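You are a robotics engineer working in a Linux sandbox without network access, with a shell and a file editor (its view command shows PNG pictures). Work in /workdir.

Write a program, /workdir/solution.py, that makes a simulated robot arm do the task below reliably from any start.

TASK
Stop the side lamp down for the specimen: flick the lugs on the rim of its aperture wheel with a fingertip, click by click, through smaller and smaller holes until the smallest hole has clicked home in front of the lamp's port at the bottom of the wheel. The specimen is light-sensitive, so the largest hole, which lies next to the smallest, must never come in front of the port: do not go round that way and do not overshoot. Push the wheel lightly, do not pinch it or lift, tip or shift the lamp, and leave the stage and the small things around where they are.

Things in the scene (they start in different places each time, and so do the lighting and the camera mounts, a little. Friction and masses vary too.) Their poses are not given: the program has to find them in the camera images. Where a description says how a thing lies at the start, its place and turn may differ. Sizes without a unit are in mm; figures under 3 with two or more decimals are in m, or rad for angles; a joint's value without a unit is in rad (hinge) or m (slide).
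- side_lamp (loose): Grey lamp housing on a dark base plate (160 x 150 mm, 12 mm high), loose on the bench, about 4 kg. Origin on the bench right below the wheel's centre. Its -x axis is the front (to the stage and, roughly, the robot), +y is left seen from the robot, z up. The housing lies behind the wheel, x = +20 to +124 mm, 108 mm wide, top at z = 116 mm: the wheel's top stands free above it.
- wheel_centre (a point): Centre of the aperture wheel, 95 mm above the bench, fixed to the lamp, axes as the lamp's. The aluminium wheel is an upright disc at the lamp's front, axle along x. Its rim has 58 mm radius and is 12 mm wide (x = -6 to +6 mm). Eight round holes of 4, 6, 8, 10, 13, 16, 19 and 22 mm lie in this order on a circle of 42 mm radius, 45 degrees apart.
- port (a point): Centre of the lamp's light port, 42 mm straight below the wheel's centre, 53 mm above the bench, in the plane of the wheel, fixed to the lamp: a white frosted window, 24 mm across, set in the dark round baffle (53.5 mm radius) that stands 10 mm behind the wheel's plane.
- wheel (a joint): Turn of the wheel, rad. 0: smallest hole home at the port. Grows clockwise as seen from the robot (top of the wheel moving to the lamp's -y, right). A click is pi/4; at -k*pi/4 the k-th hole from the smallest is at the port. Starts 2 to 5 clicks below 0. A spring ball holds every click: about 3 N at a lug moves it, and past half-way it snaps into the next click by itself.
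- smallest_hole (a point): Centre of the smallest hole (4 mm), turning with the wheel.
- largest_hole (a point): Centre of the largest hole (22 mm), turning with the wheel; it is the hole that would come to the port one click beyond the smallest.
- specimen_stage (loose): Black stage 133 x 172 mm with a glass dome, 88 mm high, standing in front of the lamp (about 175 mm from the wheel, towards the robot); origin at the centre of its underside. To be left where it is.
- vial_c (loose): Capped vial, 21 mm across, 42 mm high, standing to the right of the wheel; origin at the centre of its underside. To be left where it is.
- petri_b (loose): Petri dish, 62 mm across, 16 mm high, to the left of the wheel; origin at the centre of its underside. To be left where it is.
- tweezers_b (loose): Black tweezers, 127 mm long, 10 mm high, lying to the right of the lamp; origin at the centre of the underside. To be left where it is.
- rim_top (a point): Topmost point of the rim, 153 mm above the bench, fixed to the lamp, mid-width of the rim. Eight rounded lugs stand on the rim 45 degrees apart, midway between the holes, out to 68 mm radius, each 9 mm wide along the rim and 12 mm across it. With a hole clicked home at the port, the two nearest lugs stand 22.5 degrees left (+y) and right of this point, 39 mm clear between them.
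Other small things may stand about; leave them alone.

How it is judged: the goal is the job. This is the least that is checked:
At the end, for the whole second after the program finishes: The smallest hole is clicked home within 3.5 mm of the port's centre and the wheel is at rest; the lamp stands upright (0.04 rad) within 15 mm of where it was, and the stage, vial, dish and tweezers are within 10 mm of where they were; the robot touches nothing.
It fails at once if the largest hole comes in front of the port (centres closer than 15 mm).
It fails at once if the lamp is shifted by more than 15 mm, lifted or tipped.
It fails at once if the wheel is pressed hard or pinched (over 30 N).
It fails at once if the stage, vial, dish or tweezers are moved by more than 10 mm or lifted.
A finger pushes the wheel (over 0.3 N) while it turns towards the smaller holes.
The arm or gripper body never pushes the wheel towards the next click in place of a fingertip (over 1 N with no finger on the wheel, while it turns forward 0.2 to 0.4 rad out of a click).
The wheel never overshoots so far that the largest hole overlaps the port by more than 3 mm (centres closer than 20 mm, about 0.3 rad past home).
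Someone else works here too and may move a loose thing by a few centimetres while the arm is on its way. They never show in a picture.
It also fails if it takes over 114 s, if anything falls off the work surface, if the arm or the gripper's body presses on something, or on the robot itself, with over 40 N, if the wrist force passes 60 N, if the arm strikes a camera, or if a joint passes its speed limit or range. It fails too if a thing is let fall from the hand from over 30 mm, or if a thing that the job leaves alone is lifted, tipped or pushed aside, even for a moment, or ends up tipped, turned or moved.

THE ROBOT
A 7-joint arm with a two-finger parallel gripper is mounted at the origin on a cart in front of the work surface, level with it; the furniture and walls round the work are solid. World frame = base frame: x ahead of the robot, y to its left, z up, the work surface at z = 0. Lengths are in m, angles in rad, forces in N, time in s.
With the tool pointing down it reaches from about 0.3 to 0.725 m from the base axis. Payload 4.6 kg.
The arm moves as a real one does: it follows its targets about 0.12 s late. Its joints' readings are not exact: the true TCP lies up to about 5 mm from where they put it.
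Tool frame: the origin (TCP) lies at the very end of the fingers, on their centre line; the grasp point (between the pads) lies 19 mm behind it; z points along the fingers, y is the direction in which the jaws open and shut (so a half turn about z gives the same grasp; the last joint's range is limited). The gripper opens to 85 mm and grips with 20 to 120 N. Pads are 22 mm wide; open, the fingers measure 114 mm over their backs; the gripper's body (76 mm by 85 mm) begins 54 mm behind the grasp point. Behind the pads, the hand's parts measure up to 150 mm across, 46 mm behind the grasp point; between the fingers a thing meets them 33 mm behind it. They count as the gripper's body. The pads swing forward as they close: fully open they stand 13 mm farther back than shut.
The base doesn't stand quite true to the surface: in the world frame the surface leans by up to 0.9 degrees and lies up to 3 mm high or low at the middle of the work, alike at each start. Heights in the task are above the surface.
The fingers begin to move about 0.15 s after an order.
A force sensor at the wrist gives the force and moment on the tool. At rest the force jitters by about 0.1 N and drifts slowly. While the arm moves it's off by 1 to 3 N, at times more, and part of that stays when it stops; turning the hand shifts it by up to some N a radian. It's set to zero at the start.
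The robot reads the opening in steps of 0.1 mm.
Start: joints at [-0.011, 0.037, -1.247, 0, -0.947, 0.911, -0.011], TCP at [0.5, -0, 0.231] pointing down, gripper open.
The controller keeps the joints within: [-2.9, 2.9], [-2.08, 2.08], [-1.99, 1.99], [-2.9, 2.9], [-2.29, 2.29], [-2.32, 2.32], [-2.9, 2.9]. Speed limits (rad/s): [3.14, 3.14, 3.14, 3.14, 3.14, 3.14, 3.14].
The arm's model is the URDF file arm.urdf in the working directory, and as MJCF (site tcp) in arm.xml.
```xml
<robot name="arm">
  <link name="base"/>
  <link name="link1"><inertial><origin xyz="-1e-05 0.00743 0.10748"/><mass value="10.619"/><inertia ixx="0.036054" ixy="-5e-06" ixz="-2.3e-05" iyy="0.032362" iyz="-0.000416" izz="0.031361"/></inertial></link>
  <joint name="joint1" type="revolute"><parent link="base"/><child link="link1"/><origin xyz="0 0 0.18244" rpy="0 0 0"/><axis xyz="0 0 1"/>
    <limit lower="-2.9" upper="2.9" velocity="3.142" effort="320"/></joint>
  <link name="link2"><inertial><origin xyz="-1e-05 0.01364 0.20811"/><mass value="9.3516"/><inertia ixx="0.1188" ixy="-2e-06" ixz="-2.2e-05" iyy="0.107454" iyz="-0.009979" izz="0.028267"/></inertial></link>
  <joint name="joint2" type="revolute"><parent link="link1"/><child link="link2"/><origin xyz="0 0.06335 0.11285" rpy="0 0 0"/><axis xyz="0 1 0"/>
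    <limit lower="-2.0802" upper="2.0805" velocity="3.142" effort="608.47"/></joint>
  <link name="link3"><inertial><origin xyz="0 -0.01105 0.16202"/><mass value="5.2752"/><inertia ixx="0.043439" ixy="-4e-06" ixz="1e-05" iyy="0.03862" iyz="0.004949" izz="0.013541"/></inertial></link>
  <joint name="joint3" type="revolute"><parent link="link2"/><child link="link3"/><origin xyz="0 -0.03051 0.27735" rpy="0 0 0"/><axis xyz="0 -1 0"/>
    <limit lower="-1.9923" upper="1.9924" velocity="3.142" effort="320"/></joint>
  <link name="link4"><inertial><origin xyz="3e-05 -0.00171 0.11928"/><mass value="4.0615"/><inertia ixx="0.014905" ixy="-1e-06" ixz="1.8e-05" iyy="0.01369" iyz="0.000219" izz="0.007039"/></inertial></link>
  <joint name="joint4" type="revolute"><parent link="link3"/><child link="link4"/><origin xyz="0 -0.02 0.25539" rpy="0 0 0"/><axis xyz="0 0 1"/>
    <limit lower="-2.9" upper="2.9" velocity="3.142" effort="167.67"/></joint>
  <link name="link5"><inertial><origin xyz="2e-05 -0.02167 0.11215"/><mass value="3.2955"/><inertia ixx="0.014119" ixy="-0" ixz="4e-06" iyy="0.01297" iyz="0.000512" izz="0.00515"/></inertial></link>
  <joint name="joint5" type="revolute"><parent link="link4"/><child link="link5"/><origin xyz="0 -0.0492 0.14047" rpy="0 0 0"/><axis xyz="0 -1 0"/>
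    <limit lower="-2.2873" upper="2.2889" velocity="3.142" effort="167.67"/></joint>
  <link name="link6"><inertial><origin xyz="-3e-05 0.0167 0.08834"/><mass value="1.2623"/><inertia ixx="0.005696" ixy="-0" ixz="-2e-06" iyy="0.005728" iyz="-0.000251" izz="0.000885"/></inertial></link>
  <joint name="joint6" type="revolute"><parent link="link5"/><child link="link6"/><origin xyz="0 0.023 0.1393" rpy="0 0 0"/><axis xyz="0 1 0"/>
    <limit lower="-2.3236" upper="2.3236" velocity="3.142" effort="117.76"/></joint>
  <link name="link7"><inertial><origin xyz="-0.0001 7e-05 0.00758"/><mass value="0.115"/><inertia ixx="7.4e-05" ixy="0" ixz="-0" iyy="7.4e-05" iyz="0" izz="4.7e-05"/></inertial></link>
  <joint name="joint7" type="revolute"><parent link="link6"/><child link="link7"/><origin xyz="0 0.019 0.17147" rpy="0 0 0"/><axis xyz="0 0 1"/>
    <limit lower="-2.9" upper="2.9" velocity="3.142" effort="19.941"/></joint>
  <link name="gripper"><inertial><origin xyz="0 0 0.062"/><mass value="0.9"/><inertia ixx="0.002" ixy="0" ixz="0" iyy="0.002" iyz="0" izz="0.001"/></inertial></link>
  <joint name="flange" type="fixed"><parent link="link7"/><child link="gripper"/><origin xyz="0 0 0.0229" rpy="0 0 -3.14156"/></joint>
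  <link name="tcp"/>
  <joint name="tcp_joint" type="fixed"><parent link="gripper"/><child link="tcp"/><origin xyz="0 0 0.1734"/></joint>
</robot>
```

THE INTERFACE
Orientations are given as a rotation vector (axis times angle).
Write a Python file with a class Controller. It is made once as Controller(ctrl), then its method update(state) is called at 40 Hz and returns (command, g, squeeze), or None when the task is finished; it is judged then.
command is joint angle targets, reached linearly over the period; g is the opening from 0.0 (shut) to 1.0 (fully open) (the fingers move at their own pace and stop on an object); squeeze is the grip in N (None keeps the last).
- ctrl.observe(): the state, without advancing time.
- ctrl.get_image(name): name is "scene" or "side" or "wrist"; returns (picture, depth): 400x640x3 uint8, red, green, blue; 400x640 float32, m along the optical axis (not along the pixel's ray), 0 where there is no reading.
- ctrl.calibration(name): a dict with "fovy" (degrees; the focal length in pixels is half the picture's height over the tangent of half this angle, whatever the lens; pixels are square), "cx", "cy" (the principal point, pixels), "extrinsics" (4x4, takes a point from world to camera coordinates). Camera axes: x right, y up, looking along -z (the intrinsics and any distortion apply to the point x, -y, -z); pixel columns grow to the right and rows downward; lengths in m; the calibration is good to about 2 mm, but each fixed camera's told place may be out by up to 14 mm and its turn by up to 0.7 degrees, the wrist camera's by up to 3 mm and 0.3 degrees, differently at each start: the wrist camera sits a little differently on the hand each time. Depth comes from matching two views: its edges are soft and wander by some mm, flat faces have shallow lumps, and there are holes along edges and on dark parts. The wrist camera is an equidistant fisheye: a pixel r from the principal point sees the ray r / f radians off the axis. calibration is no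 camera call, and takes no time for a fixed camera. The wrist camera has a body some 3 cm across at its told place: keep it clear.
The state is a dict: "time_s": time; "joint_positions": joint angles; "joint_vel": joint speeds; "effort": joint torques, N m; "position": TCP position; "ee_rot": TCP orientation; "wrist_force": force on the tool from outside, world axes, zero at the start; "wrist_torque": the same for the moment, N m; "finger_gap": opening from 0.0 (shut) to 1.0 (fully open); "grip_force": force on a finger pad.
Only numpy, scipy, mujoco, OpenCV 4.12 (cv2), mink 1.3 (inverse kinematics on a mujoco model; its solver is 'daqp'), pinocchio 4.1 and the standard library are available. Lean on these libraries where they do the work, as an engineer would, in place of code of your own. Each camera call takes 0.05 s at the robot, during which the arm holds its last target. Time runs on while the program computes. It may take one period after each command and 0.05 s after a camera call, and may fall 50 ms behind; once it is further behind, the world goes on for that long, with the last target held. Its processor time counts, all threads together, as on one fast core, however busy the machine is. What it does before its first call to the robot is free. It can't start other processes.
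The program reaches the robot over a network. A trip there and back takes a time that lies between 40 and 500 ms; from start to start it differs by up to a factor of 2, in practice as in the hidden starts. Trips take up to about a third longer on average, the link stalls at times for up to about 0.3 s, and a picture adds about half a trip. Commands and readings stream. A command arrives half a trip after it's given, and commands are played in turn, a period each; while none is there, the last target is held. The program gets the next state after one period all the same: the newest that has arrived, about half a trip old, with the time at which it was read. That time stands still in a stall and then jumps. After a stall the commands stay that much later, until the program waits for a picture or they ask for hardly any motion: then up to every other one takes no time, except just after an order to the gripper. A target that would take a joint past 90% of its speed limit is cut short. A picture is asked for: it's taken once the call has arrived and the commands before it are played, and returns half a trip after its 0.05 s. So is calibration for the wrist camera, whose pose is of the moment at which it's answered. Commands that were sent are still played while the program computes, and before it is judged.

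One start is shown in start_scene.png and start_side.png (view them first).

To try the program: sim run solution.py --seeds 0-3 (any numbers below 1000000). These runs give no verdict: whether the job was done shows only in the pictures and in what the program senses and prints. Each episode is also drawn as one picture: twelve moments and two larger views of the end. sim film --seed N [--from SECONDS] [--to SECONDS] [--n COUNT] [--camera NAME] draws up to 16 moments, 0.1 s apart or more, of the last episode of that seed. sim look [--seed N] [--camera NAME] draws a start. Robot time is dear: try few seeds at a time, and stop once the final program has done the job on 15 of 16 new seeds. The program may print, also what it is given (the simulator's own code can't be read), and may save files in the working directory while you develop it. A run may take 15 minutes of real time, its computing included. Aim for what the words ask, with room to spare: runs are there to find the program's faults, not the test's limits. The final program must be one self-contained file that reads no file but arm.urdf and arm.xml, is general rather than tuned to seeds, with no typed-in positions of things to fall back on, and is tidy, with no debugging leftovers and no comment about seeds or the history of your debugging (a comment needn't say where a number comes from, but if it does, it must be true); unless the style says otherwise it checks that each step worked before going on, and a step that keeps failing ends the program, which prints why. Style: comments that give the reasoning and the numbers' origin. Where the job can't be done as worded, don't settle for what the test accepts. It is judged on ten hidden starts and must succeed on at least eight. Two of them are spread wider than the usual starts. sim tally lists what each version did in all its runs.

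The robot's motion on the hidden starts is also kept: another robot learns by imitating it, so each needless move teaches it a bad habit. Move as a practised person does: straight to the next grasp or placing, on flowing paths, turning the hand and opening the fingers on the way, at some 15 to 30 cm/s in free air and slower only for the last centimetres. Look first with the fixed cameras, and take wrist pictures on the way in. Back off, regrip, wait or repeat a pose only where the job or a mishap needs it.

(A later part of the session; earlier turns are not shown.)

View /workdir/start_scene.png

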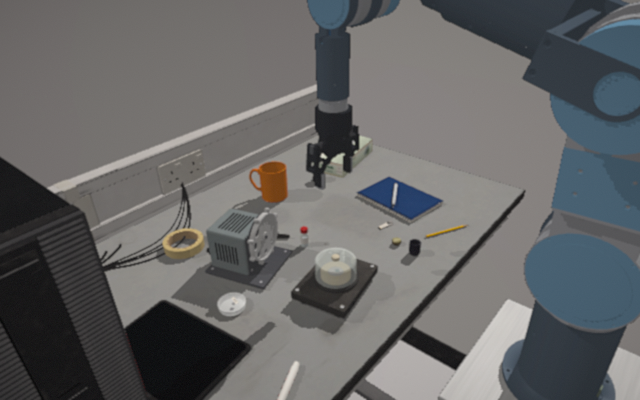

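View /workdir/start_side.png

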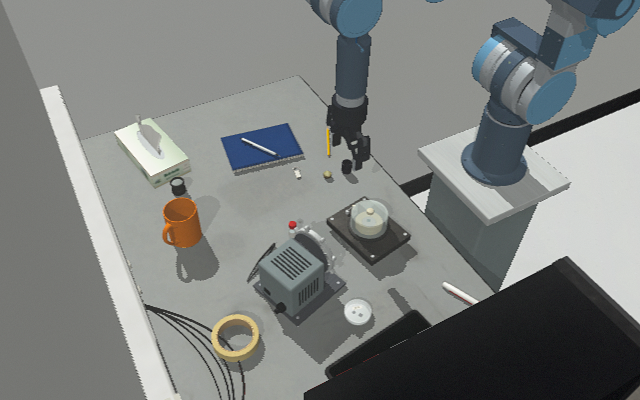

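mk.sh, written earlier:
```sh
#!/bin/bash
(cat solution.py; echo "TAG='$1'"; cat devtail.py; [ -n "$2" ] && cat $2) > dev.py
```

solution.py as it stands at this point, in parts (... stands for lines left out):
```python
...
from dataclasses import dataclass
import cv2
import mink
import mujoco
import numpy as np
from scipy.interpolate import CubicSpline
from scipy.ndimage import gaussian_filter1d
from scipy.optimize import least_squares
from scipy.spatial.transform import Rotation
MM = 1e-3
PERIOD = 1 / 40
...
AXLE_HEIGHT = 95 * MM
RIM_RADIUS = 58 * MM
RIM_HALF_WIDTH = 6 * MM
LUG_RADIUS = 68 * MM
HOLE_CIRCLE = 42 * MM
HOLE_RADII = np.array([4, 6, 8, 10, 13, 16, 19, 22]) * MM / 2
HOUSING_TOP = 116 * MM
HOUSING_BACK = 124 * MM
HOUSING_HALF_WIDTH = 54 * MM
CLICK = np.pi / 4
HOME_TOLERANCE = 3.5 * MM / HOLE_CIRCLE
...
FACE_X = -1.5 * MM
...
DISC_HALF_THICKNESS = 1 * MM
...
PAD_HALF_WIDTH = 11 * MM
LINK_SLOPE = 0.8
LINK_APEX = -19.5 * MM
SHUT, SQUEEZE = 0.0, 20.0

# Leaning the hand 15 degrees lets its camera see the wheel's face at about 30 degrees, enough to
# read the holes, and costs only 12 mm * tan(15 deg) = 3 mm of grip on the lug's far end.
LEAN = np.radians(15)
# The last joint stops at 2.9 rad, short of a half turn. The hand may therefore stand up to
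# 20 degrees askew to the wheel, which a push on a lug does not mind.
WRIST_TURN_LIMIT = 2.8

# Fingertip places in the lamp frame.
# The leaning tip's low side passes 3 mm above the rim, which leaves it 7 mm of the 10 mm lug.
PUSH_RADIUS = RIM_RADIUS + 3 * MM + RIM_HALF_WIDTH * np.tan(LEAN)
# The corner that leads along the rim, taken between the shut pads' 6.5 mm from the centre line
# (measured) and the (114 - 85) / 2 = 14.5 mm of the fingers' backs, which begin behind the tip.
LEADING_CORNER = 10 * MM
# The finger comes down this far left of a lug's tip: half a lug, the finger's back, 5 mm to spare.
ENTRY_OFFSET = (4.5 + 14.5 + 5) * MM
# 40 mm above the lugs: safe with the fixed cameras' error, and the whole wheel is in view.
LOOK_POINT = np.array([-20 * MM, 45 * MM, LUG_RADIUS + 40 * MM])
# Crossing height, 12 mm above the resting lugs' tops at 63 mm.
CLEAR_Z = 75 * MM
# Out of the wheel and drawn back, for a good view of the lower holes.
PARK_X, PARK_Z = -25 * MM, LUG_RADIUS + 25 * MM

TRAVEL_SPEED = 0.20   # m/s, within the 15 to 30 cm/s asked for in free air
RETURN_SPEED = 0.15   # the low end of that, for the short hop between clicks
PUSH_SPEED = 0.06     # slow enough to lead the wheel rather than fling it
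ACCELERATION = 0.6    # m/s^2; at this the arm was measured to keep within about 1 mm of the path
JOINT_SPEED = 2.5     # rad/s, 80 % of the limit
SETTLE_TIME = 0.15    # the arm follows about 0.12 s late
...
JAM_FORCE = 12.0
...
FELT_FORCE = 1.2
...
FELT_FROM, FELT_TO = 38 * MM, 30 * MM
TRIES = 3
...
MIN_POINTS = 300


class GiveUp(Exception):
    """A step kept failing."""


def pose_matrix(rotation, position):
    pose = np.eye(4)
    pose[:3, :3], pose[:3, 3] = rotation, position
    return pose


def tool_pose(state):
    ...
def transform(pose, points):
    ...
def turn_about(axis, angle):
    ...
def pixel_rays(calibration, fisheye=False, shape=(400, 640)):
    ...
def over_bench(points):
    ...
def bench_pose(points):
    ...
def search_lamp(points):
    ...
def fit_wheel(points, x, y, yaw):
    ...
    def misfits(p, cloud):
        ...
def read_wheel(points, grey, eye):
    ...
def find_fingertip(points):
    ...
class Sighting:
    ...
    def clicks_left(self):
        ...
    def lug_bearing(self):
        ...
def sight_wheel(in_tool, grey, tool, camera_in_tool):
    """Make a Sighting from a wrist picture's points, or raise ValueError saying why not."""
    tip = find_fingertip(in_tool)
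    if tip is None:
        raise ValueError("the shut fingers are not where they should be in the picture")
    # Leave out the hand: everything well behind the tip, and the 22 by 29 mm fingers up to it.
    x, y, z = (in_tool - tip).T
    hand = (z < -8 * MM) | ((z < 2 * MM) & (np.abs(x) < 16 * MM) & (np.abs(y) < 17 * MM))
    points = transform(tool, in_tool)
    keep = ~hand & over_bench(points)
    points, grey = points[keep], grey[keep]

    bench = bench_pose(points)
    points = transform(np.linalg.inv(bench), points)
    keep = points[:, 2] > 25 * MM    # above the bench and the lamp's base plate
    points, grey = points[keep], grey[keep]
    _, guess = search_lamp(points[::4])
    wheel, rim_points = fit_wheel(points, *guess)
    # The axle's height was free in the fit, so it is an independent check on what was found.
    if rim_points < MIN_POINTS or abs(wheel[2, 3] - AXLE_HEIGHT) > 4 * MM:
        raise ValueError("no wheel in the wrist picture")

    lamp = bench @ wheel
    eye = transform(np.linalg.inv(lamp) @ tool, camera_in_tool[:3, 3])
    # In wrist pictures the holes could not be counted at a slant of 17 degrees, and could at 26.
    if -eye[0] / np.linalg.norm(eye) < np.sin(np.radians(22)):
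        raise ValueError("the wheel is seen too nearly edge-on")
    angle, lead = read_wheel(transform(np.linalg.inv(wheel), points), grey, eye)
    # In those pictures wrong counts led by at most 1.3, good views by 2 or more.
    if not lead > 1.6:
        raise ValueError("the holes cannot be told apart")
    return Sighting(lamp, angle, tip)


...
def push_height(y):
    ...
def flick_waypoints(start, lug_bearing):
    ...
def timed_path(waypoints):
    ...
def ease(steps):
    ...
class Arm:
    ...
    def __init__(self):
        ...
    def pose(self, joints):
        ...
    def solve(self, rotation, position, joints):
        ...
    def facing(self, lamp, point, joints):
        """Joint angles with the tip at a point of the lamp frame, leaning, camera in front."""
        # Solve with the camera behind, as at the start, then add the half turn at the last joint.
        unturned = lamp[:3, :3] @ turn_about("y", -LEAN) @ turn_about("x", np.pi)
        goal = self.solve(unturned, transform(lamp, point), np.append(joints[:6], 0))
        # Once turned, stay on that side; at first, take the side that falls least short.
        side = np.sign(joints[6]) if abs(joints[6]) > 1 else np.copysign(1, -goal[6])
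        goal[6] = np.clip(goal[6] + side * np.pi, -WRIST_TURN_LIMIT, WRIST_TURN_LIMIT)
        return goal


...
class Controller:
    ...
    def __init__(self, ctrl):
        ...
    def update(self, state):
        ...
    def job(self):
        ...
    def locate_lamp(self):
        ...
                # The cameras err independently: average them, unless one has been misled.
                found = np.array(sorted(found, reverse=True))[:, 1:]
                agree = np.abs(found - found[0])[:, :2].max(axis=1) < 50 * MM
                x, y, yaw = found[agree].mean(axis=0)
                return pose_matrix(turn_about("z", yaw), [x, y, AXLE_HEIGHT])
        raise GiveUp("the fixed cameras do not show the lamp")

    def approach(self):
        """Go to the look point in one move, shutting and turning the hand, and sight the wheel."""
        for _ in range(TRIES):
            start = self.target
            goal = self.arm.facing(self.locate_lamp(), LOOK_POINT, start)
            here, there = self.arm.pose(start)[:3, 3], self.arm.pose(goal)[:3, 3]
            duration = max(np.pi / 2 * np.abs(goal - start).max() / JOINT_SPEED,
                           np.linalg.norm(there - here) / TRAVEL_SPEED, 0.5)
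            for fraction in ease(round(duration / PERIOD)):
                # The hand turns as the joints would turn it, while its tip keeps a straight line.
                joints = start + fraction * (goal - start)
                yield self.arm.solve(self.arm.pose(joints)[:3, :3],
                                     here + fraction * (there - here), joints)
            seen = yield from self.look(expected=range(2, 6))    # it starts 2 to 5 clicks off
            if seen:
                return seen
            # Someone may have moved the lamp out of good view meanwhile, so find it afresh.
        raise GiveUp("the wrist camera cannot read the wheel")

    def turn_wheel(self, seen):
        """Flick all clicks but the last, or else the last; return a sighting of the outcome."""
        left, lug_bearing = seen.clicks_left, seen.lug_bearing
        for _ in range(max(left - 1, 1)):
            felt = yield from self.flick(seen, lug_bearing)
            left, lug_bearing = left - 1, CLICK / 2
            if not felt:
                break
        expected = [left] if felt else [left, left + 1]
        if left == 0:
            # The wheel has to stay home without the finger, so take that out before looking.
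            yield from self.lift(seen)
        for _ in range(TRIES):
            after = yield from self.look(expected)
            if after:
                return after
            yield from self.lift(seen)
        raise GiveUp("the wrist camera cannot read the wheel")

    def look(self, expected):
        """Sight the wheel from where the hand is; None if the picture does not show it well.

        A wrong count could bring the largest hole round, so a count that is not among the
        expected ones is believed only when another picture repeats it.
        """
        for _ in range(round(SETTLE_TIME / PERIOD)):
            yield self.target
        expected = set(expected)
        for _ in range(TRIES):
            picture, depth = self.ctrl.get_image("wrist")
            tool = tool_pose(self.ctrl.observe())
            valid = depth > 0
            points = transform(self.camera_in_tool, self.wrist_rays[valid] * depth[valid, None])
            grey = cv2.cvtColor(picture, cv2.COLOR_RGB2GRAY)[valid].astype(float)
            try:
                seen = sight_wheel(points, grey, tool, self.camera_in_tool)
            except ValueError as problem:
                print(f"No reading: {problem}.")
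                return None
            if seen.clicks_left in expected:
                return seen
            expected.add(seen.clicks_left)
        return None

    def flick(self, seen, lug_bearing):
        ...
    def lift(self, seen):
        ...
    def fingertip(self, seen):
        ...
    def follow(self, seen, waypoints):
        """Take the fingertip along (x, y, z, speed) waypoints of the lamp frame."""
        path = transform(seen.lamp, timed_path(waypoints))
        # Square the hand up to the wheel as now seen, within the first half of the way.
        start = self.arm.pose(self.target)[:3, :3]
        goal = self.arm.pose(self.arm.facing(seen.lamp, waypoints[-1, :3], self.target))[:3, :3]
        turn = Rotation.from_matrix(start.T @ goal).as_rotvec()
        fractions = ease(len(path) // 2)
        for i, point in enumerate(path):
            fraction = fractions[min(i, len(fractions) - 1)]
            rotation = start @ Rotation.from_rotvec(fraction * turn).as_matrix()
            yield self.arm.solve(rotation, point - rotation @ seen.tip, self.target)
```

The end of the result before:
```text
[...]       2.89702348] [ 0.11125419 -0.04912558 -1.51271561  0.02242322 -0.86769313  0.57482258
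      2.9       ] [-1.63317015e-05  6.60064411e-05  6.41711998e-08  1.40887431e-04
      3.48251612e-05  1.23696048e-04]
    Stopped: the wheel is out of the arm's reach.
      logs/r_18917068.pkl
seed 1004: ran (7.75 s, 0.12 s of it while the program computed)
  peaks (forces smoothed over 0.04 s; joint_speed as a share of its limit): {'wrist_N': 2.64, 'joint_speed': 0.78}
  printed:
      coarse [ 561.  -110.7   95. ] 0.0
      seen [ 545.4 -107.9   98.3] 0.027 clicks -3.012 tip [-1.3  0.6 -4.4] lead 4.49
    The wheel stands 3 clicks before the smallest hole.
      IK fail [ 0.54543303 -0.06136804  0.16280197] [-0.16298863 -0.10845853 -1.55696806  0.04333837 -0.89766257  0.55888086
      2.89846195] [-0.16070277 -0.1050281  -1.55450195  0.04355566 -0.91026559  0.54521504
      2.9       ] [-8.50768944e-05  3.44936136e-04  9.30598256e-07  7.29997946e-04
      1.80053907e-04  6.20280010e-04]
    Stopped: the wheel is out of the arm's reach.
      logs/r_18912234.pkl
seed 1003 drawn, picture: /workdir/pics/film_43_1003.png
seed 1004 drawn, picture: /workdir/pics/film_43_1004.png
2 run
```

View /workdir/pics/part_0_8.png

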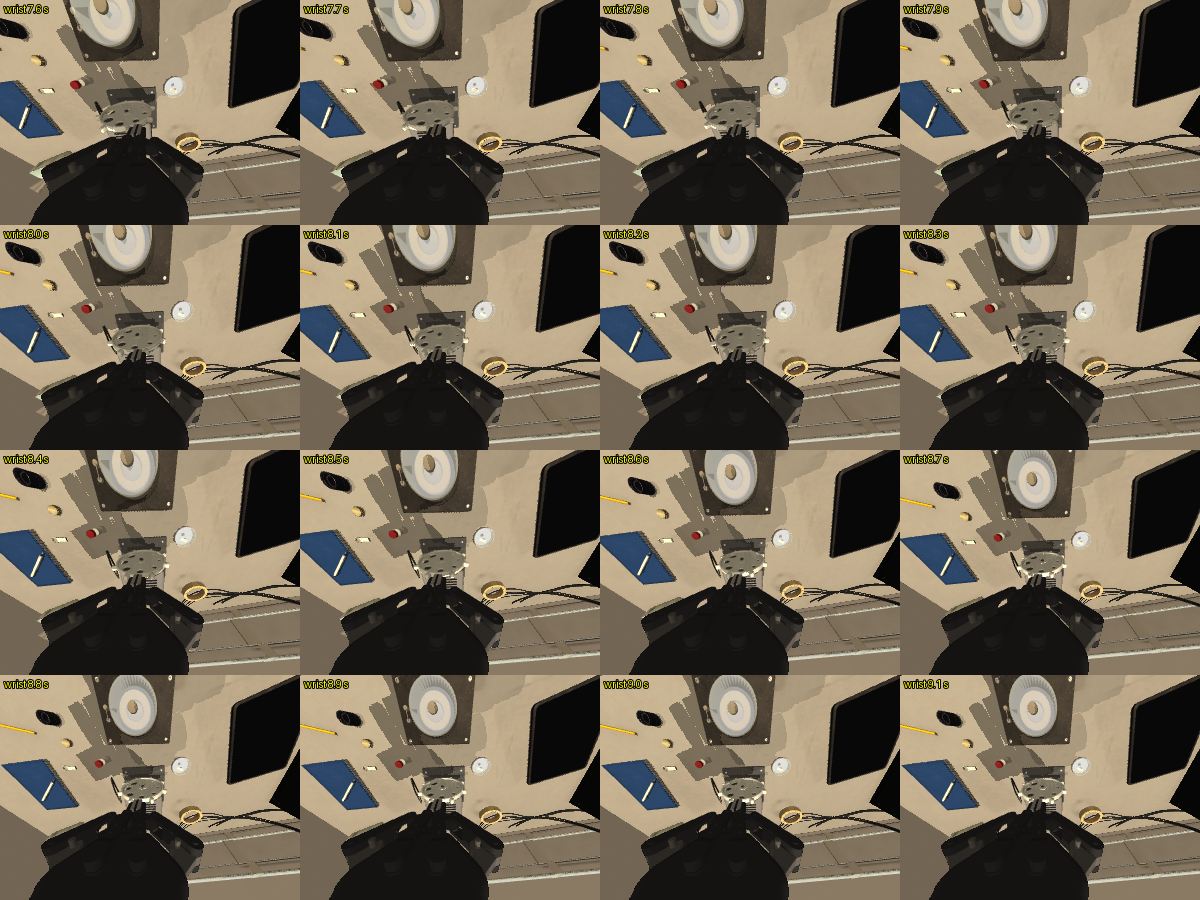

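```bash
cd /workdir; python3 - <<'E'
s=open('/workdir/solution.py').read()
def rep(a,b):
    global s
    assert s.count(a)==1,a
    s=s.replace(a,b)
rep('''# The last joint stops at 2.9 rad, short of a half turn. The hand may therefore stand up to
# 20 degrees askew to the wheel, which a push on a lug does not mind.
WRIST_TURN_LIMIT = 2.8
''','''# The last joint stops at 2.9 rad, short of a half turn, and a flick swings it by up to 0.08 rad
# either way from mid-stroke (25 mm at 0.33 m from the base axis to the wrist). The hand may
# therefore stand some 25 degrees askew to the wheel, which a push on a lug does not mind.
WRIST_TURN_LIMIT = 2.76
''')
rep('''# Crossing height''','''# Half-way through a flick; the hand keeps the turn that suits this place throughout.
MID_STROKE = np.array([0, 25 * MM, PUSH_RADIUS])
# Crossing height''')
rep("self.arm.facing(seen.lamp, waypoints[-1, :3], self.target)","self.arm.facing(seen.lamp, MID_STROKE, self.target)")
open('/workdir/solution.py','w').write(s)
E
cat > sweep.py <<'E'
import solution as S, numpy as np, io, contextlib, sys
from solution import *
from multiprocessing import Pool
np.set_printoptions(precision=2,suppress=True,linewidth=200)
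q0=np.array([-0.0113,0.037,-1.247,0,-0.947,0.911,-0.0113])
def one(seed):
    r=np.random.default_rng(seed); x,y=r.uniform(.46,.74),r.uniform(-.2,.2); a=np.arctan2(y,x)*r.integers(2)+r.uniform(-1,1)*r.choice([.15,.9])
    lamp=pose_matrix(turn_about('y',.025)@turn_about('z',a),[x,y,.095])
    class C(Controller):
        def __init__(s): s.arm=Arm(); s.target=q0; s.script=s.job(); s.k=5
        def locate_lamp(s): return pose_matrix(turn_about('z',a+r.uniform(-.25,.25)),[x+r.uniform(-.04,.04),y+r.uniform(-.05,.05),.095])
        def look(s,e):
            yield s.target
            return Sighting(lamp,-s.k*CLICK,np.array([.002,-.002,-.003]))
        def flick(s,seen,b):
            yield from super().flick(seen,b); s.k-=1; return True
    c=C(); Q=[q0]; o=io.StringIO()
    with contextlib.redirect_stdout(o):
        while True:
            T=c.arm.pose(Q[-1]); t=c.update(dict(position=T[:3,3],ee_rot=Rotation.from_matrix(T[:3,:3]).as_rotvec(),wrist_force=np.zeros(3)))
            if t is None: break
            Q.append(t[0])
    Q=np.array(Q); R=lamp[:3,:3].T@c.arm.pose(Q[-1])[:3,:3]
    return 'Done' in o.getvalue(),x,y,a,abs(Q).max(0),abs(np.diff(Q,axis=0)).max()*40,np.degrees(np.arccos(R[1,1]))
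if __name__=='__main__':
    R=Pool(4).map(one,range(400))
    print('fails',[np.round(r[1:4],2) for r in R if not r[0]])
    print('max |q|',np.max([r[4] for r in R],0),'speed',max(r[5] for r in R),'skew',max(r[6] for r in R if r[0]))
    print(sorted([(round(r[4][6],3),round(r[1],2)) for r in R])[-5:])
E
OMP_NUM_THREADS=1 python3 sweep.py
```

```text
multiprocessing.pool.RemoteTraceback: 
"""
Traceback (most recent call last):
  File "/workdir/sweep.py", line 20, in one
    T=c.arm.pose(Q[-1]); t=c.update(dict(position=T[:3,3],ee_rot=Rotation.from_matrix(T[:3,:3]).as_rotvec(),wrist_force=np.zeros(3)))
                           ~~~~~~~~^^^^^^^^^^^^^^^^^^^^^^^^^^^^^^^^^^^^^^^^^^^^^^^^^^^^^^^^^^^^^^^^^^^^^^^^^^^^^^^^^^^^^^^^^^^^^^^^^^
  File "/workdir/solution.py", line 433, in update
    self.target = next(self.script)
                  ~~~~^^^^^^^^^^^^^
  File "/workdir/solution.py", line 442, in job
    seen = yield from self.approach()
           ^^^^^^^^^^^^^^^^^^^^^^^^^^
  File "/workdir/solution.py", line 494, in approach
    seen = yield from self.look(expected=range(2, 6))    # it starts 2 to 5 clicks off
                      ~~~~~~~~~^^^^^^^^^^^^^^^^^^^^^^
TypeError: one.<locals>.C.look() got an unexpected keyword argument 'expected'
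"""

The above exception was the direct cause of the following exception:

Traceback (most recent call last):
  File "/workdir/sweep.py", line 26, in <module>
    R=Pool(4).map(one,range(400))
TypeError: one.<locals>.C.look() got an unexpected keyword argument 'expected'
```

```bash
cd /workdir; sed -i 's/def look(s,e)/def look(s,expected)/' sweep.py; OMP_NUM_THREADS=1 python3 sweep.py
```

```text
fails []
max |q| [0.66 0.98 1.81 0.27 1.16 1.32 2.84] speed 2.530623976070192 skew 43.608345605852534
[(np.float64(2.837), 0.47), (np.float64(2.838), 0.47), (np.float64(2.84), 0.46), (np.float64(2.84), 0.47), (np.float64(2.845), 0.47)]
```

```bash
cd /workdir; sed -i 's/# therefore stand some 25 degrees askew to the wheel, which a push on a lug does not mind./# therefore stand 20 degrees or more askew to the wheel, which a push on a lug does not mind./' solution.py; echo "WRIST_TURN_LIMIT=2.35" > inject5.py; ./mk.sh s inject5.py; sim run dev.py --seeds 0,1003 | grep -v drawn; sim run solution.py --seeds 1003-1004 | grep -v drawn
```

```text
seed 0: ran (11.42 s, 0.23 s of it while the program computed)
  peaks (forces smoothed over 0.04 s; joint_speed as a share of its limit): {'wrist_N': 0.24, 'joint_speed': 0.78}
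  printed:
      coarse [634.7 -30.2  95. ] -0.044
    No reading: the wheel is seen too nearly edge-on.
      coarse [635.3 -34.9  95. ] 0.044
    No reading: the wheel is seen too nearly edge-on.
      coarse [634.9 -32.7  95. ] -0.044
    No reading: the wheel is seen too nearly edge-on.
    Stopped: the wrist camera cannot read the wheel.
      logs/s_19060344.pkl
seed 1003: ran (10.11 s, 0.15 s of it while the program computed)
  peaks (forces smoothed over 0.04 s; joint_speed as a share of its limit): {'wrist_N': 2.83, 'joint_speed': 0.79}
  printed:
      coarse [569.5  28.4  95. ] 0.262
      seen [571.2  33.8  93.4] 0.226 clicks -2.0 tip [-1.9  1.  -0.6] lead 5.94
    The wheel stands 2 clicks before the smallest hole.
      seen [571.2  33.4  93.9] 0.225 clicks -0.997 tip [-1.9  1.2 -0.7] lead 6.81
      seen [570.5  33.4  93.2] 0.225 clicks -0.024 tip [-2.   1.  -0.8] lead 4.53
    Done: the smallest hole is home (-0.019 rad).
      logs/s_19053260.pkl
2 run
seed 1003: ran (10.44 s, 0.22 s of it while the program computed)
  peaks (forces smoothed over 0.04 s; joint_speed as a share of its limit): {'wrist_N': 2.76, 'joint_speed': 0.77}
  printed:
    The wheel stands 2 clicks before the smallest hole.
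    Done: the smallest hole is home (+0.007 rad).
seed 1004: ran (12.87 s, 0.33 s of it while the program computed)
  peaks (forces smoothed over 0.04 s; joint_speed as a share of its limit): {'wrist_N': 2.69, 'joint_speed': 0.78}
  printed:
    The wheel stands 3 clicks before the smallest hole.
    Done: the smallest hole is home (+0.003 rad).
2 run
```

```bash
cd /workdir; python3 - <<'E'
s=open('/workdir/solution.py').read()
def rep(a,b):
    global s
    assert s.count(a)==1,a
    s=s.replace(a,b)
rep('''# 40 mm above the lugs: safe with the fixed cameras' error, and the whole wheel is in view.
LOOK_POINT = np.array([-20 * MM, 45 * MM, LUG_RADIUS + 40 * MM])''','''# Just short of where the finger comes down: 35 mm above the lugs is safe with the fixed cameras'
# error, and 30 mm in front the holes stay readable in spite of it.
LOOK_POINT = np.array([-30 * MM, 45 * MM, LUG_RADIUS + 35 * MM])''')
rep('''def pose_matrix(''','''class PoorView(Exception):
    """A wrist picture gave no count. It may still have shown where the lamp stands."""

    def __init__(self, reason, lamp=None):
        super().__init__(reason)
        self.lamp = lamp


def pose_matrix(''')
rep("or raise ValueError saying","or raise PoorView saying")
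rep('raise ValueError("the shut fingers','raise PoorView("the shut fingers')
rep('raise ValueError("no wheel','raise PoorView("no wheel')
rep('raise ValueError("the wheel is seen too nearly edge-on")','raise PoorView("the wheel is seen too nearly edge-on", lamp)')
rep('raise ValueError("the holes cannot be told apart")','raise PoorView("the holes cannot be told apart", lamp)')
rep('''        # Once turned, stay on that side; at first, take the side that falls least short.
        side = np.sign(joints[6]) if abs(joints[6]) > 1 else np.copysign(1, -goal[6])
''','''        # Once turned, stay on that side; at first, take the side that falls least short. Near a
        # tie (0.1 rad) go positive: the camera sits 20 mm off centre, and falling short that way
        # swings it out in front of the wheel rather than over it.
        side = np.sign(joints[6]) if abs(joints[6]) > 1 else np.copysign(1, 0.1 - goal[6])
''')
a=s.index('    def approach(self)'); b=s.index('    def turn_wheel')
s=s[:a]+'''    def approach(self):
        """Go to the lamp and take the first sighting of the wheel."""
        lamp = self.locate_lamp()
        for _ in range(TRIES):
            yield from self.travel(lamp)
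            try:
                return (yield from self.look(expected=range(2, 6)))    # 2 to 5 clicks at the start
            except PoorView as problem:
                # Someone may have moved the lamp meanwhile, so aim afresh.
                print(f"No reading: {problem}.")
                lamp = self.locate_lamp() if problem.lamp is None else problem.lamp
        raise GiveUp("the wrist camera cannot read the wheel")

    def travel(self, lamp):
        """Go to the look point in one move, turning the hand on the way."""
        start = self.target
        goal = self.arm.facing(lamp, LOOK_POINT, start)
        here, there = self.arm.pose(start)[:3, 3], self.arm.pose(goal)[:3, 3]
        duration = max(np.pi / 2 * np.abs(goal - start).max() / JOINT_SPEED,
                       np.linalg.norm(there - here) / TRAVEL_SPEED, 0.5)
        for fraction in ease(round(duration / PERIOD)):
            # The hand turns as the joints would turn it, while its tip keeps a straight line.
            joints = start + fraction * (goal - start)
            yield self.arm.solve(self.arm.pose(joints)[:3, :3],
                                 here + fraction * (there - here), joints)

'''+s[b:]
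rep('''            after = yield from self.look(expected)
            if after:
                return after
            yield from self.lift(seen)
''','''            try:
                return (yield from self.look(expected))
            except PoorView as problem:
                print(f"No reading: {problem}.")
            yield from self.lift(seen)
''')
rep("Sight the wheel from where the hand is; None if the picture does not show it well.","Sight the wheel from where the hand is, or raise PoorView.")
rep('''            try:
                seen = sight_wheel(points, grey, tool, self.camera_in_tool)
            except ValueError as problem:
                print(f"No reading: {problem}.")
                return None
''','''            seen = sight_wheel(points, grey, tool, self.camera_in_tool)
''')
rep('''            expected.add(seen.clicks_left)
        return None
''','''            expected.add(seen.clicks_left)
        raise PoorView("the pictures disagree about the count")
''')
open('/workdir/solution.py','w').write(s)
w=open('/workdir/sweep.py').read()
w=w.replace("r.uniform(-.25,.25)),[x+r.uniform(-.04,.04),y+r.uniform(-.05,.05)","r.uniform(-.09,.09)),[x+r.uniform(-.01,.02),y+r.uniform(-.015,.015)")
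w=w.replace("            yield s.target\n","            yield s.target\n            e=transform(np.linalg.inv(lamp)@s.arm.pose(s.target),np.array([.0713,.0195,-.143])); sl.append(np.degrees(np.arcsin(-e[0]/np.linalg.norm(e))))\n")
w=w.replace("    class C(","    sl=[]\n    class C(").replace("np.arccos(R[1,1]))","np.arccos(R[1,1])),sl")
w+="    print('min slant first/gap/park',np.min([r[7] for r in R if r[0]],0))\n"
open('/workdir/sweep.py','w').write(w)
E
awk 'length>100{print FILENAME": "FNR": "length}' solution.py; OMP_NUM_THREADS=1 python3 sweep.py
cat > inject.py <<'E'
_B2=Controller
class Controller(_B2):
    n=0
    def locate_lamp(s):
        r=super().locate_lamp(); s.n+=1
        if s.n==1:
            s.case=CASES[int(np.argmin([np.hypot(*(r[:2,3]-c)) for c in KEYS]))]; print('  case',s.case)
            dx,dy,da=s.case; r=r@pose_matrix(turn_about('z',da),[dx*MM,dy*MM,0])
        return r
KEYS=np.array([[.635,-.03],[.6145,.007],[.65,.0875]])
CASES=[(45,10,-.25),(-50,0,0),(-35,-35,.1)]
E
./mk.sh i inject.py; sim run dev.py --seeds 0,8,9 | grep -v drawn
```

```text
fails []
max |q| [0.66 0.98 1.81 0.27 1.14 1.28 2.84] speed 2.52545410084859 skew 30.02087599674352
[(np.float64(2.835), 0.49), (np.float64(2.836), 0.46), (np.float64(2.838), 0.46), (np.float64(2.838), 0.47), (np.float64(2.839), 0.46)]
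min slant first/gap/park [24.57 25.13 27.47]
seed 0: ran (18.92 s, 0.4 s of it while the program computed)
  peaks (forces smoothed over 0.04 s; joint_speed as a share of its limit): {'wrist_N': 5.13, 'joint_speed': 0.78}
  printed:
      coarse [632.2 -30.   95. ] -0.044
      case (45, 10, -0.25)
    No reading: the wheel is seen too nearly edge-on.
      seen [638.  -33.9  94.1] 0.024 clicks -5.033 tip [-2.   1.7 -2.1] lead 3.66
    The wheel stands 5 clicks before the smallest hole.
      seen [639.2 -32.7  94.9] 0.026 clicks -0.987 tip [-2.1  1.9 -2. ] lead 5.67
      seen [638.4 -32.9  94.2] 0.028 clicks 0.013 tip [-2.2  1.5 -2.1] lead 4.05
    Done: the smallest hole is home (+0.010 rad).
      logs/i_19248727.pkl
seed 8: ran (12.87 s, 0.42 s of it while the program computed)
  peaks (forces smoothed over 0.04 s; joint_speed as a share of its limit): {'wrist_N': 2.64, 'joint_speed': 0.79}
  printed:
      coarse [614.5   6.9  95. ] -0.218
      case (-50, 0, 0)
    No reading: no wheel in the wrist picture.
      coarse [614.6  10.1  95. ] -0.218
      seen [605.7  12.6  95.2] -0.209 clicks -2.02 tip [-0.6 -0.6 -2.2] lead 5.13
    The wheel stands 2 clicks before the smallest hole.
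      seen [605.3  13.1  95.1] -0.207 clicks -1.013 tip [-0.6 -0.6 -2.1] lead 6.66
      seen [604.7  13.2  94.4] -0.206 clicks 0.015 tip [-0.7 -0.4 -2.3] lead 4.0
    Done: the smallest hole is home (+0.012 rad).
      logs/i_19240386.pkl
seed 9: ran (16.37 s, 0.38 s of it while the program computed)
  peaks (forces smoothed over 0.04 s; joint_speed as a share of its limit): {'wrist_N': 3.03, 'joint_speed': 0.78}
  printed:
      coarse [649.9  87.5  95. ] 0.0
      case (-35, -35, 0.1)
    No reading: the holes cannot be told apart.
      seen [644.   73.6  93.5] 0.04 clicks -4.01 tip [ 0.1  1.7 -2. ] lead 4.97
    The wheel stands 4 clicks before the smallest hole.
      seen [643.9  74.1  93.4] 0.044 clicks -0.993 tip [-0.2  1.6 -1.9] lead 5.1
      seen [643.4  74.   93. ] 0.046 clicks -0.015 tip [ 0.   1.7 -2. ] lead 4.39
    Done: the smallest hole is home (-0.012 rad).
      logs/i_19248602.pkl
3 run
```

```bash
cd /workdir; md5sum solution.py; sim run solution.py --seeds 2000-2007 | grep -v drawn
```

```bash
cd /workdir; sim run solution.py --seeds 2008-2015 | grep -v drawn; python3 - <<'E'
import cv2,glob,numpy as np
o=[];w=[]
for s in range(2000,2016):
    f=glob.glob(f'pics/film_*_{s}.png')[0]
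    im=cv2.imread(f); a=im[:225,:300]; b=im[450:675,900:1200]
    d=np.dstack([cv2.cvtColor(x,cv2.COLOR_BGR2GRAY) for x in (a,b,b)])[70:200,60:240]
    d=cv2.resize(np.clip(d*1.4,0,255).astype('u1'),None,fx=2.6,fy=2.6); cv2.putText(d,str(s),(5,20),0,.7,(0,255,255),2); o.append(d)
    d=cv2.resize(np.clip(im[845:950,215:360]*1.4,0,255).astype('u1'),None,fx=3.2,fy=3.2,interpolation=cv2.INTER_CUBIC); cv2.putText(d,str(s),(5,20),0,.7,(0,255,255),2); w.append(d)
for n,o in(('a',o),('b',w)): cv2.imwrite(f'pics/{n}.png',np.vstack([np.hstack(o[i:i+4]) for i in range(0,16,4)]))
E
```

```text
07a2d5e9c9bd7d5331b759699cd21cf4  solution.py
seed 2000: ran (15.43 s, 0.33 s of it while the program computed)
  peaks (forces smoothed over 0.04 s; joint_speed as a share of its limit): {'wrist_N': 2.68, 'joint_speed': 0.79}
  printed:
    The wheel stands 4 clicks before the smallest hole.
    Done: the smallest hole is home (+0.014 rad).
seed 2001: ran (14.51 s, 0.29 s of it while the program computed)
  peaks (forces smoothed over 0.04 s; joint_speed as a share of its limit): {'wrist_N': 4.87, 'joint_speed': 0.78}
  printed:
    The wheel stands 4 clicks before the smallest hole.
    Done: the smallest hole is home (-0.006 rad).
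seed 2002: ran (15.99 s, 0.33 s of it while the program computed)
  peaks (forces smoothed over 0.04 s; joint_speed as a share of its limit): {'wrist_N': 2.67, 'joint_speed': 0.79}
  printed:
    The wheel stands 5 clicks before the smallest hole.
    Done: the smallest hole is home (+0.010 rad).
seed 2003: ran (10.42 s, 0.33 s of it while the program computed)
  peaks (forces smoothed over 0.04 s; joint_speed as a share of its limit): {'wrist_N': 3.79, 'joint_speed': 0.78}
  printed:
    The wheel stands 2 clicks before the smallest hole.
    Done: the smallest hole is home (-0.000 rad).
seed 2004: ran (12.84 s, 0.28 s of it while the program computed)
  peaks (forces smoothed over 0.04 s; joint_speed as a share of its limit): {'wrist_N': 2.7, 'joint_speed': 0.79}
  printed:
    The wheel stands 3 clicks before the smallest hole.
    Done: the smallest hole is home (+0.017 rad).
seed 2005: ran (14.22 s, 0.32 s of it while the program computed)
  peaks (forces smoothed over 0.04 s; joint_speed as a share of its limit): {'wrist_N': 2.69, 'joint_speed': 0.78}
  printed:
    The wheel stands 4 clicks before the smallest hole.
    Done: the smallest hole is home (+0.010 rad).
seed 2006: ran (12.18 s, 0.31 s of it while the program computed)
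  peaks (forces smoothed over 0.04 s; joint_speed as a share of its limit): {'wrist_N': 2.75, 'joint_speed': 0.79}
  printed:
    The wheel stands 3 clicks before the smallest hole.
    Done: the smallest hole is home (+0.014 rad).
seed 2007: ran (15.55 s, 0.33 s of it while the program computed)
  peaks (forces smoothed over 0.04 s; joint_speed as a share of its limit): {'wrist_N': 2.68, 'joint_speed': 0.78}
  printed:
    The wheel stands 4 clicks before the smallest hole.
    Done: the smallest hole is home (-0.006 rad).
8 run
```

```text
seed 2008: ran (14.43 s, 0.32 s of it while the program computed)
  peaks (forces smoothed over 0.04 s; joint_speed as a share of its limit): {'wrist_N': 2.61, 'joint_speed': 0.78}
  printed:
    The wheel stands 4 clicks before the smallest hole.
    Done: the smallest hole is home (+0.004 rad).
seed 2009: ran (16.04 s, 0.32 s of it while the program computed)
  peaks (forces smoothed over 0.04 s; joint_speed as a share of its limit): {'wrist_N': 2.69, 'joint_speed': 0.78}
  printed:
    The wheel stands 4 clicks before the smallest hole.
    Done: the smallest hole is home (+0.000 rad).
seed 2010: ran (14.97 s, 0.33 s of it while the program computed)
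  peaks (forces smoothed over 0.04 s; joint_speed as a share of its limit): {'wrist_N': 2.73, 'joint_speed': 0.79}
  printed:
    The wheel stands 4 clicks before the smallest hole.
    Done: the smallest hole is home (+0.022 rad).
seed 2011: ran (14.46 s, 0.32 s of it while the program computed)
  peaks (forces smoothed over 0.04 s; joint_speed as a share of its limit): {'wrist_N': 2.69, 'joint_speed': 0.78}
  printed:
    The wheel stands 4 clicks before the smallest hole.
    Done: the smallest hole is home (-0.001 rad).
seed 2012: ran (12.54 s, 0.29 s of it while the program computed)
  peaks (forces smoothed over 0.04 s; joint_speed as a share of its limit): {'wrist_N': 4.12, 'joint_speed': 0.79}
  printed:
    The wheel stands 3 clicks before the smallest hole.
    Done: the smallest hole is home (+0.019 rad).
seed 2013: ran (17.24 s, 0.24 s of it while the program computed)
  peaks (forces smoothed over 0.04 s; joint_speed as a share of its limit): {'wrist_N': 2.72, 'joint_speed': 0.78}
  printed:
    The wheel stands 5 clicks before the smallest hole.
    Done: the smallest hole is home (+0.012 rad).
seed 2014: ran (10.65 s, 0.35 s of it while the program computed)
  peaks (forces smoothed over 0.04 s; joint_speed as a share of its limit): {'wrist_N': 2.7, 'joint_speed': 0.79}
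  printed:
    The wheel stands 2 clicks before the smallest hole.
    Done: the smallest hole is home (+0.019 rad).
seed 2015: ran (13.9 s, 0.33 s of it while the program computed)
  peaks (forces smoothed over 0.04 s; joint_speed as a share of its limit): {'wrist_N': 2.72, 'joint_speed': 0.78}
  printed:
    The wheel stands 3 clicks before the smallest hole.
    Done: the smallest hole is home (+0.009 rad).
8 run
```

View /workdir/pics/a.png

View /workdir/pics/b.png

```bash
cd /workdir; mkdir -p dev; mv probe*.py view*.py off*.py inject*.py touch.py track.py ends.py felt.py reach.py sweep.py common.py dev.py devtail.py mk.sh data logs dev/; rm -rf __pycache__; ls; md5sum solution.py; sim tally solution.py; grep -n -i "seed\|debug" solution.py
```

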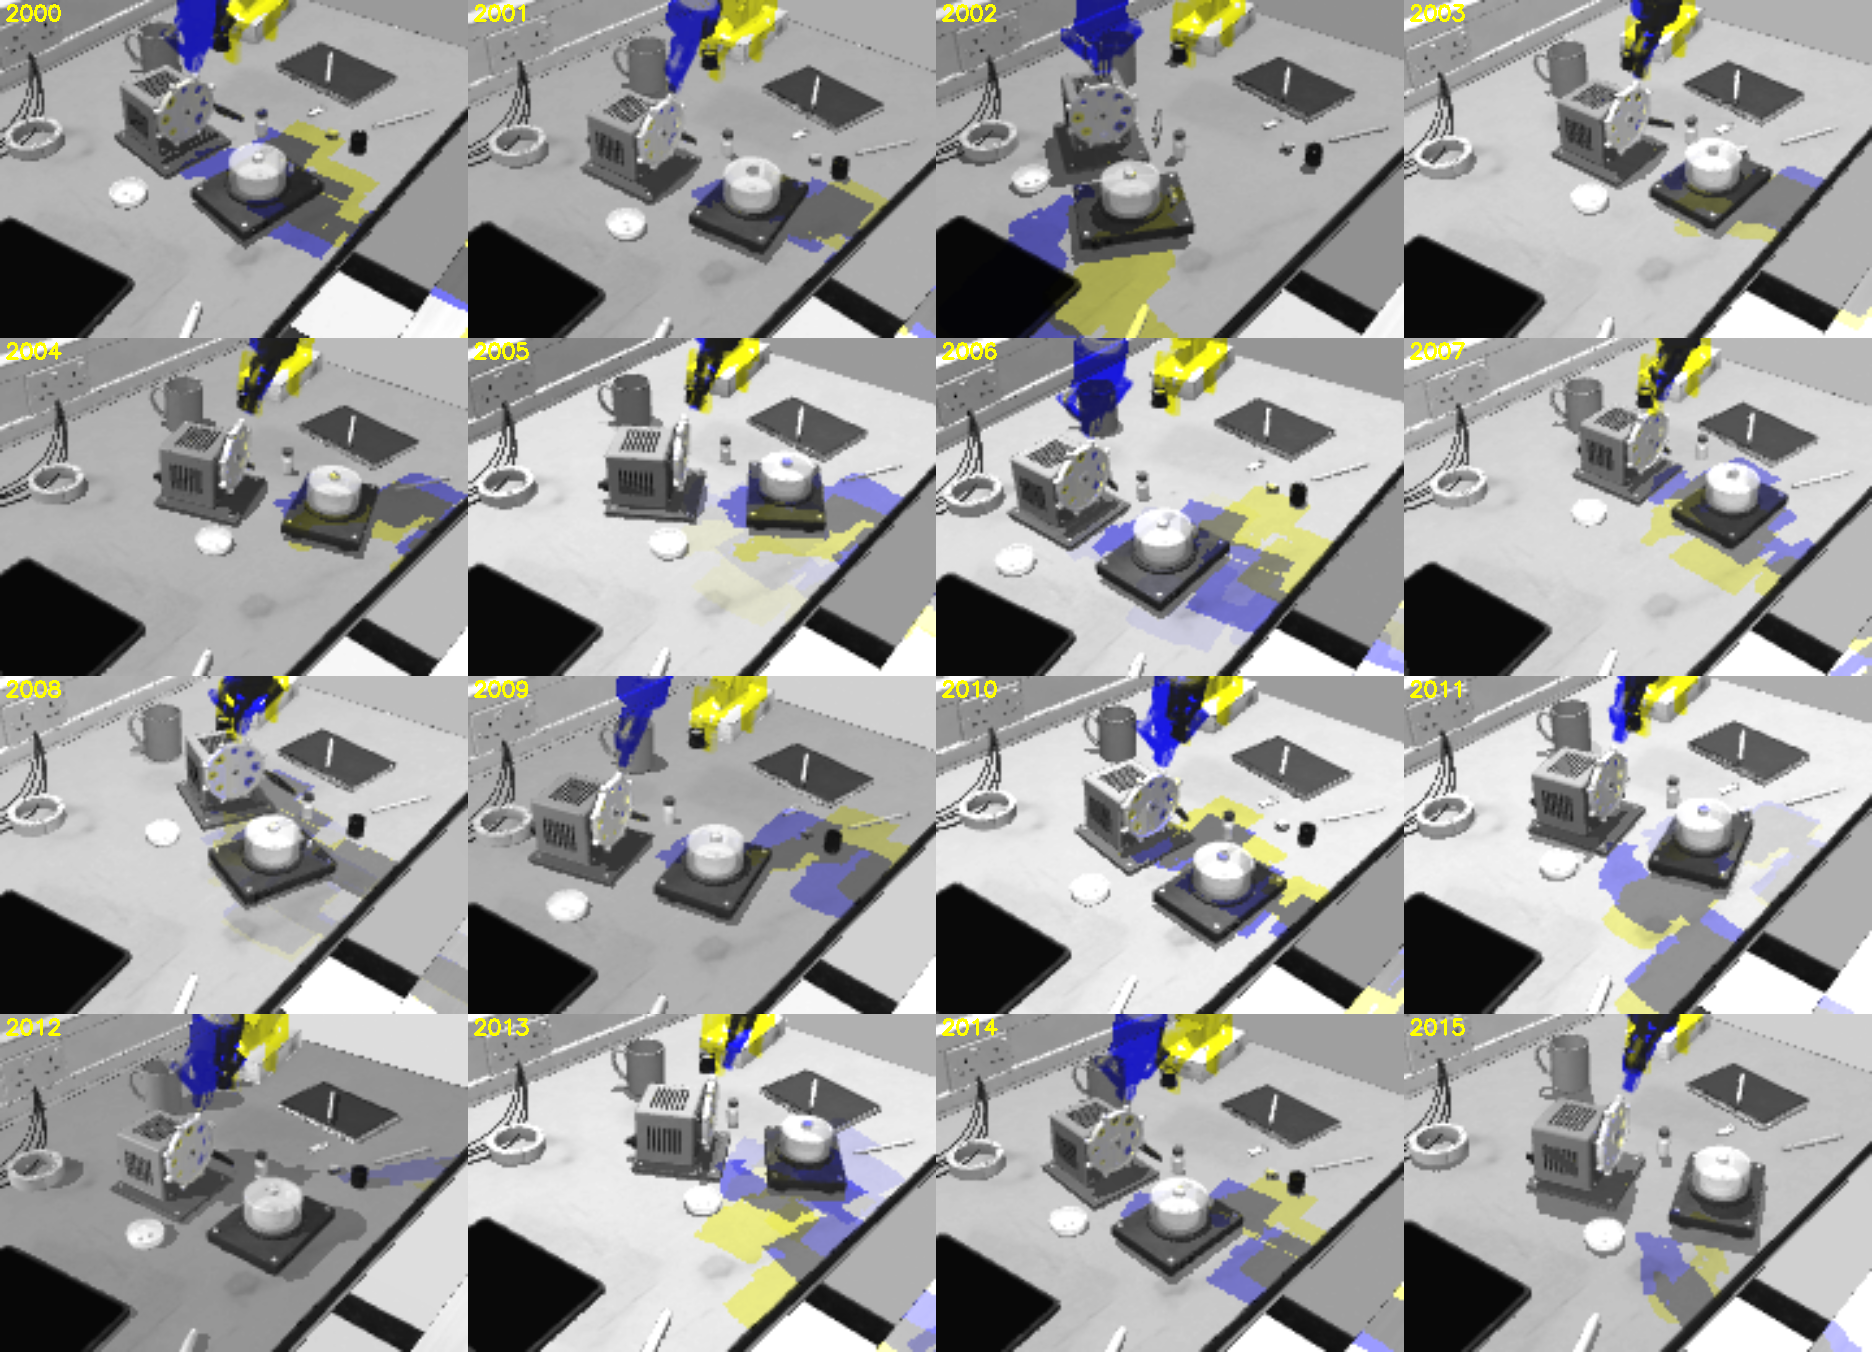

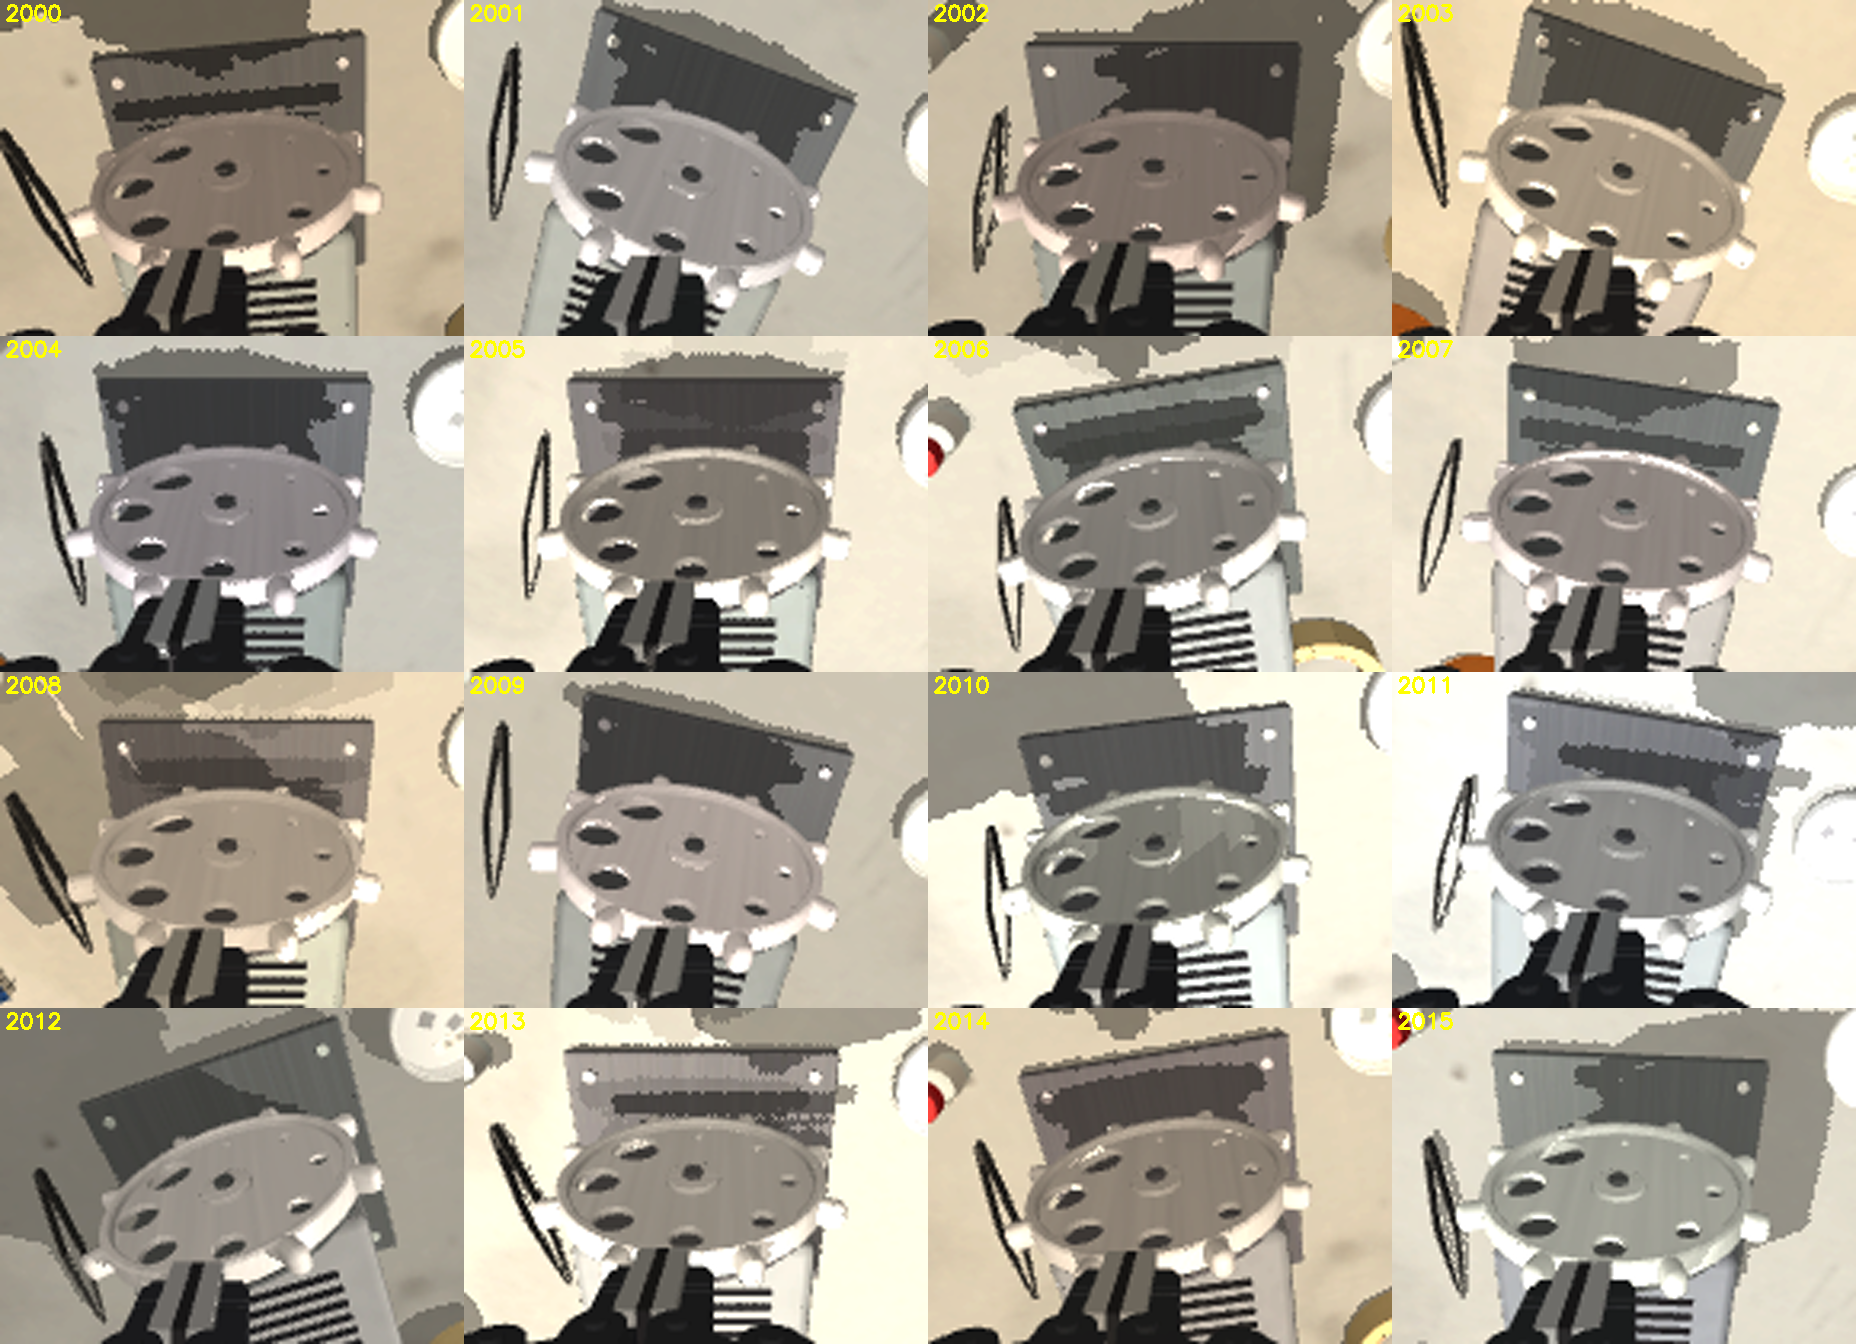

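```text
arm.urdf
arm.xml
dev
pics
solution.py
start_scene.png
start_side.png
07a2d5e9c9bd7d5331b759699cd21cf4  solution.py
versions 1-4: 14 runs
version 5, dev.py: 8 runs, on seeds 5-12; peak wrist force 3 N, highest fall 0 mm, largest shift of a thing to be left alone 0 mm
version 6, dev.py: 5 runs, on seeds 5,8-9,11-12; peak wrist force 7 N, highest fall 0 mm, largest shift of a thing to be left alone 0 mm
version 7, dev.py: 1 runs, on seeds 6; peak wrist force 25 N, highest fall 0 mm, largest shift of a thing to be left alone 4 mm
version 8, dev.py: 2 runs, on seeds 6,8; peak wrist force 3 N, highest fall 0 mm, largest shift of a thing to be left alone 0 mm
version 9, dev.py: 2 runs, on seeds 6,8; peak wrist force 3 N, highest fall 0 mm, largest shift of a thing to be left alone 0 mm
version 10, dev.py: 1 runs, on seeds 7; peak wrist force 3 N, highest fall 0 mm, largest shift of a thing to be left alone 0 mm
version 11, solution.py: 8 runs, on seeds 1000-1007; peak wrist force 3 N, highest fall 0 mm, largest shift of a thing to be left alone 0 mm
version 12, dev.py: 2 runs, on seeds 1003-1004; peak wrist force 3 N, highest fall 0 mm, largest shift of a thing to be left alone 0 mm
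version 13, dev.py: 2 runs, on seeds 0,1003; peak wrist force 3 N, highest fall 0 mm, largest shift of a thing to be left alone 0 mm
version 14, solution.py: 2 runs, on seeds 1003-1004; peak wrist force 3 N, highest fall 0 mm, largest shift of a thing to be left alone 0 mm
version 15, dev.py: 3 runs, on seeds 0,8-9; peak wrist force 5 N, highest fall 0 mm, largest shift of a thing to be left alone 0 mm
version 16, solution.py as it stands: 16 runs, on seeds 2000-2015; peak wrist force 5 N, highest fall 0 mm, largest shift of a thing to be left alone 0 mm
```

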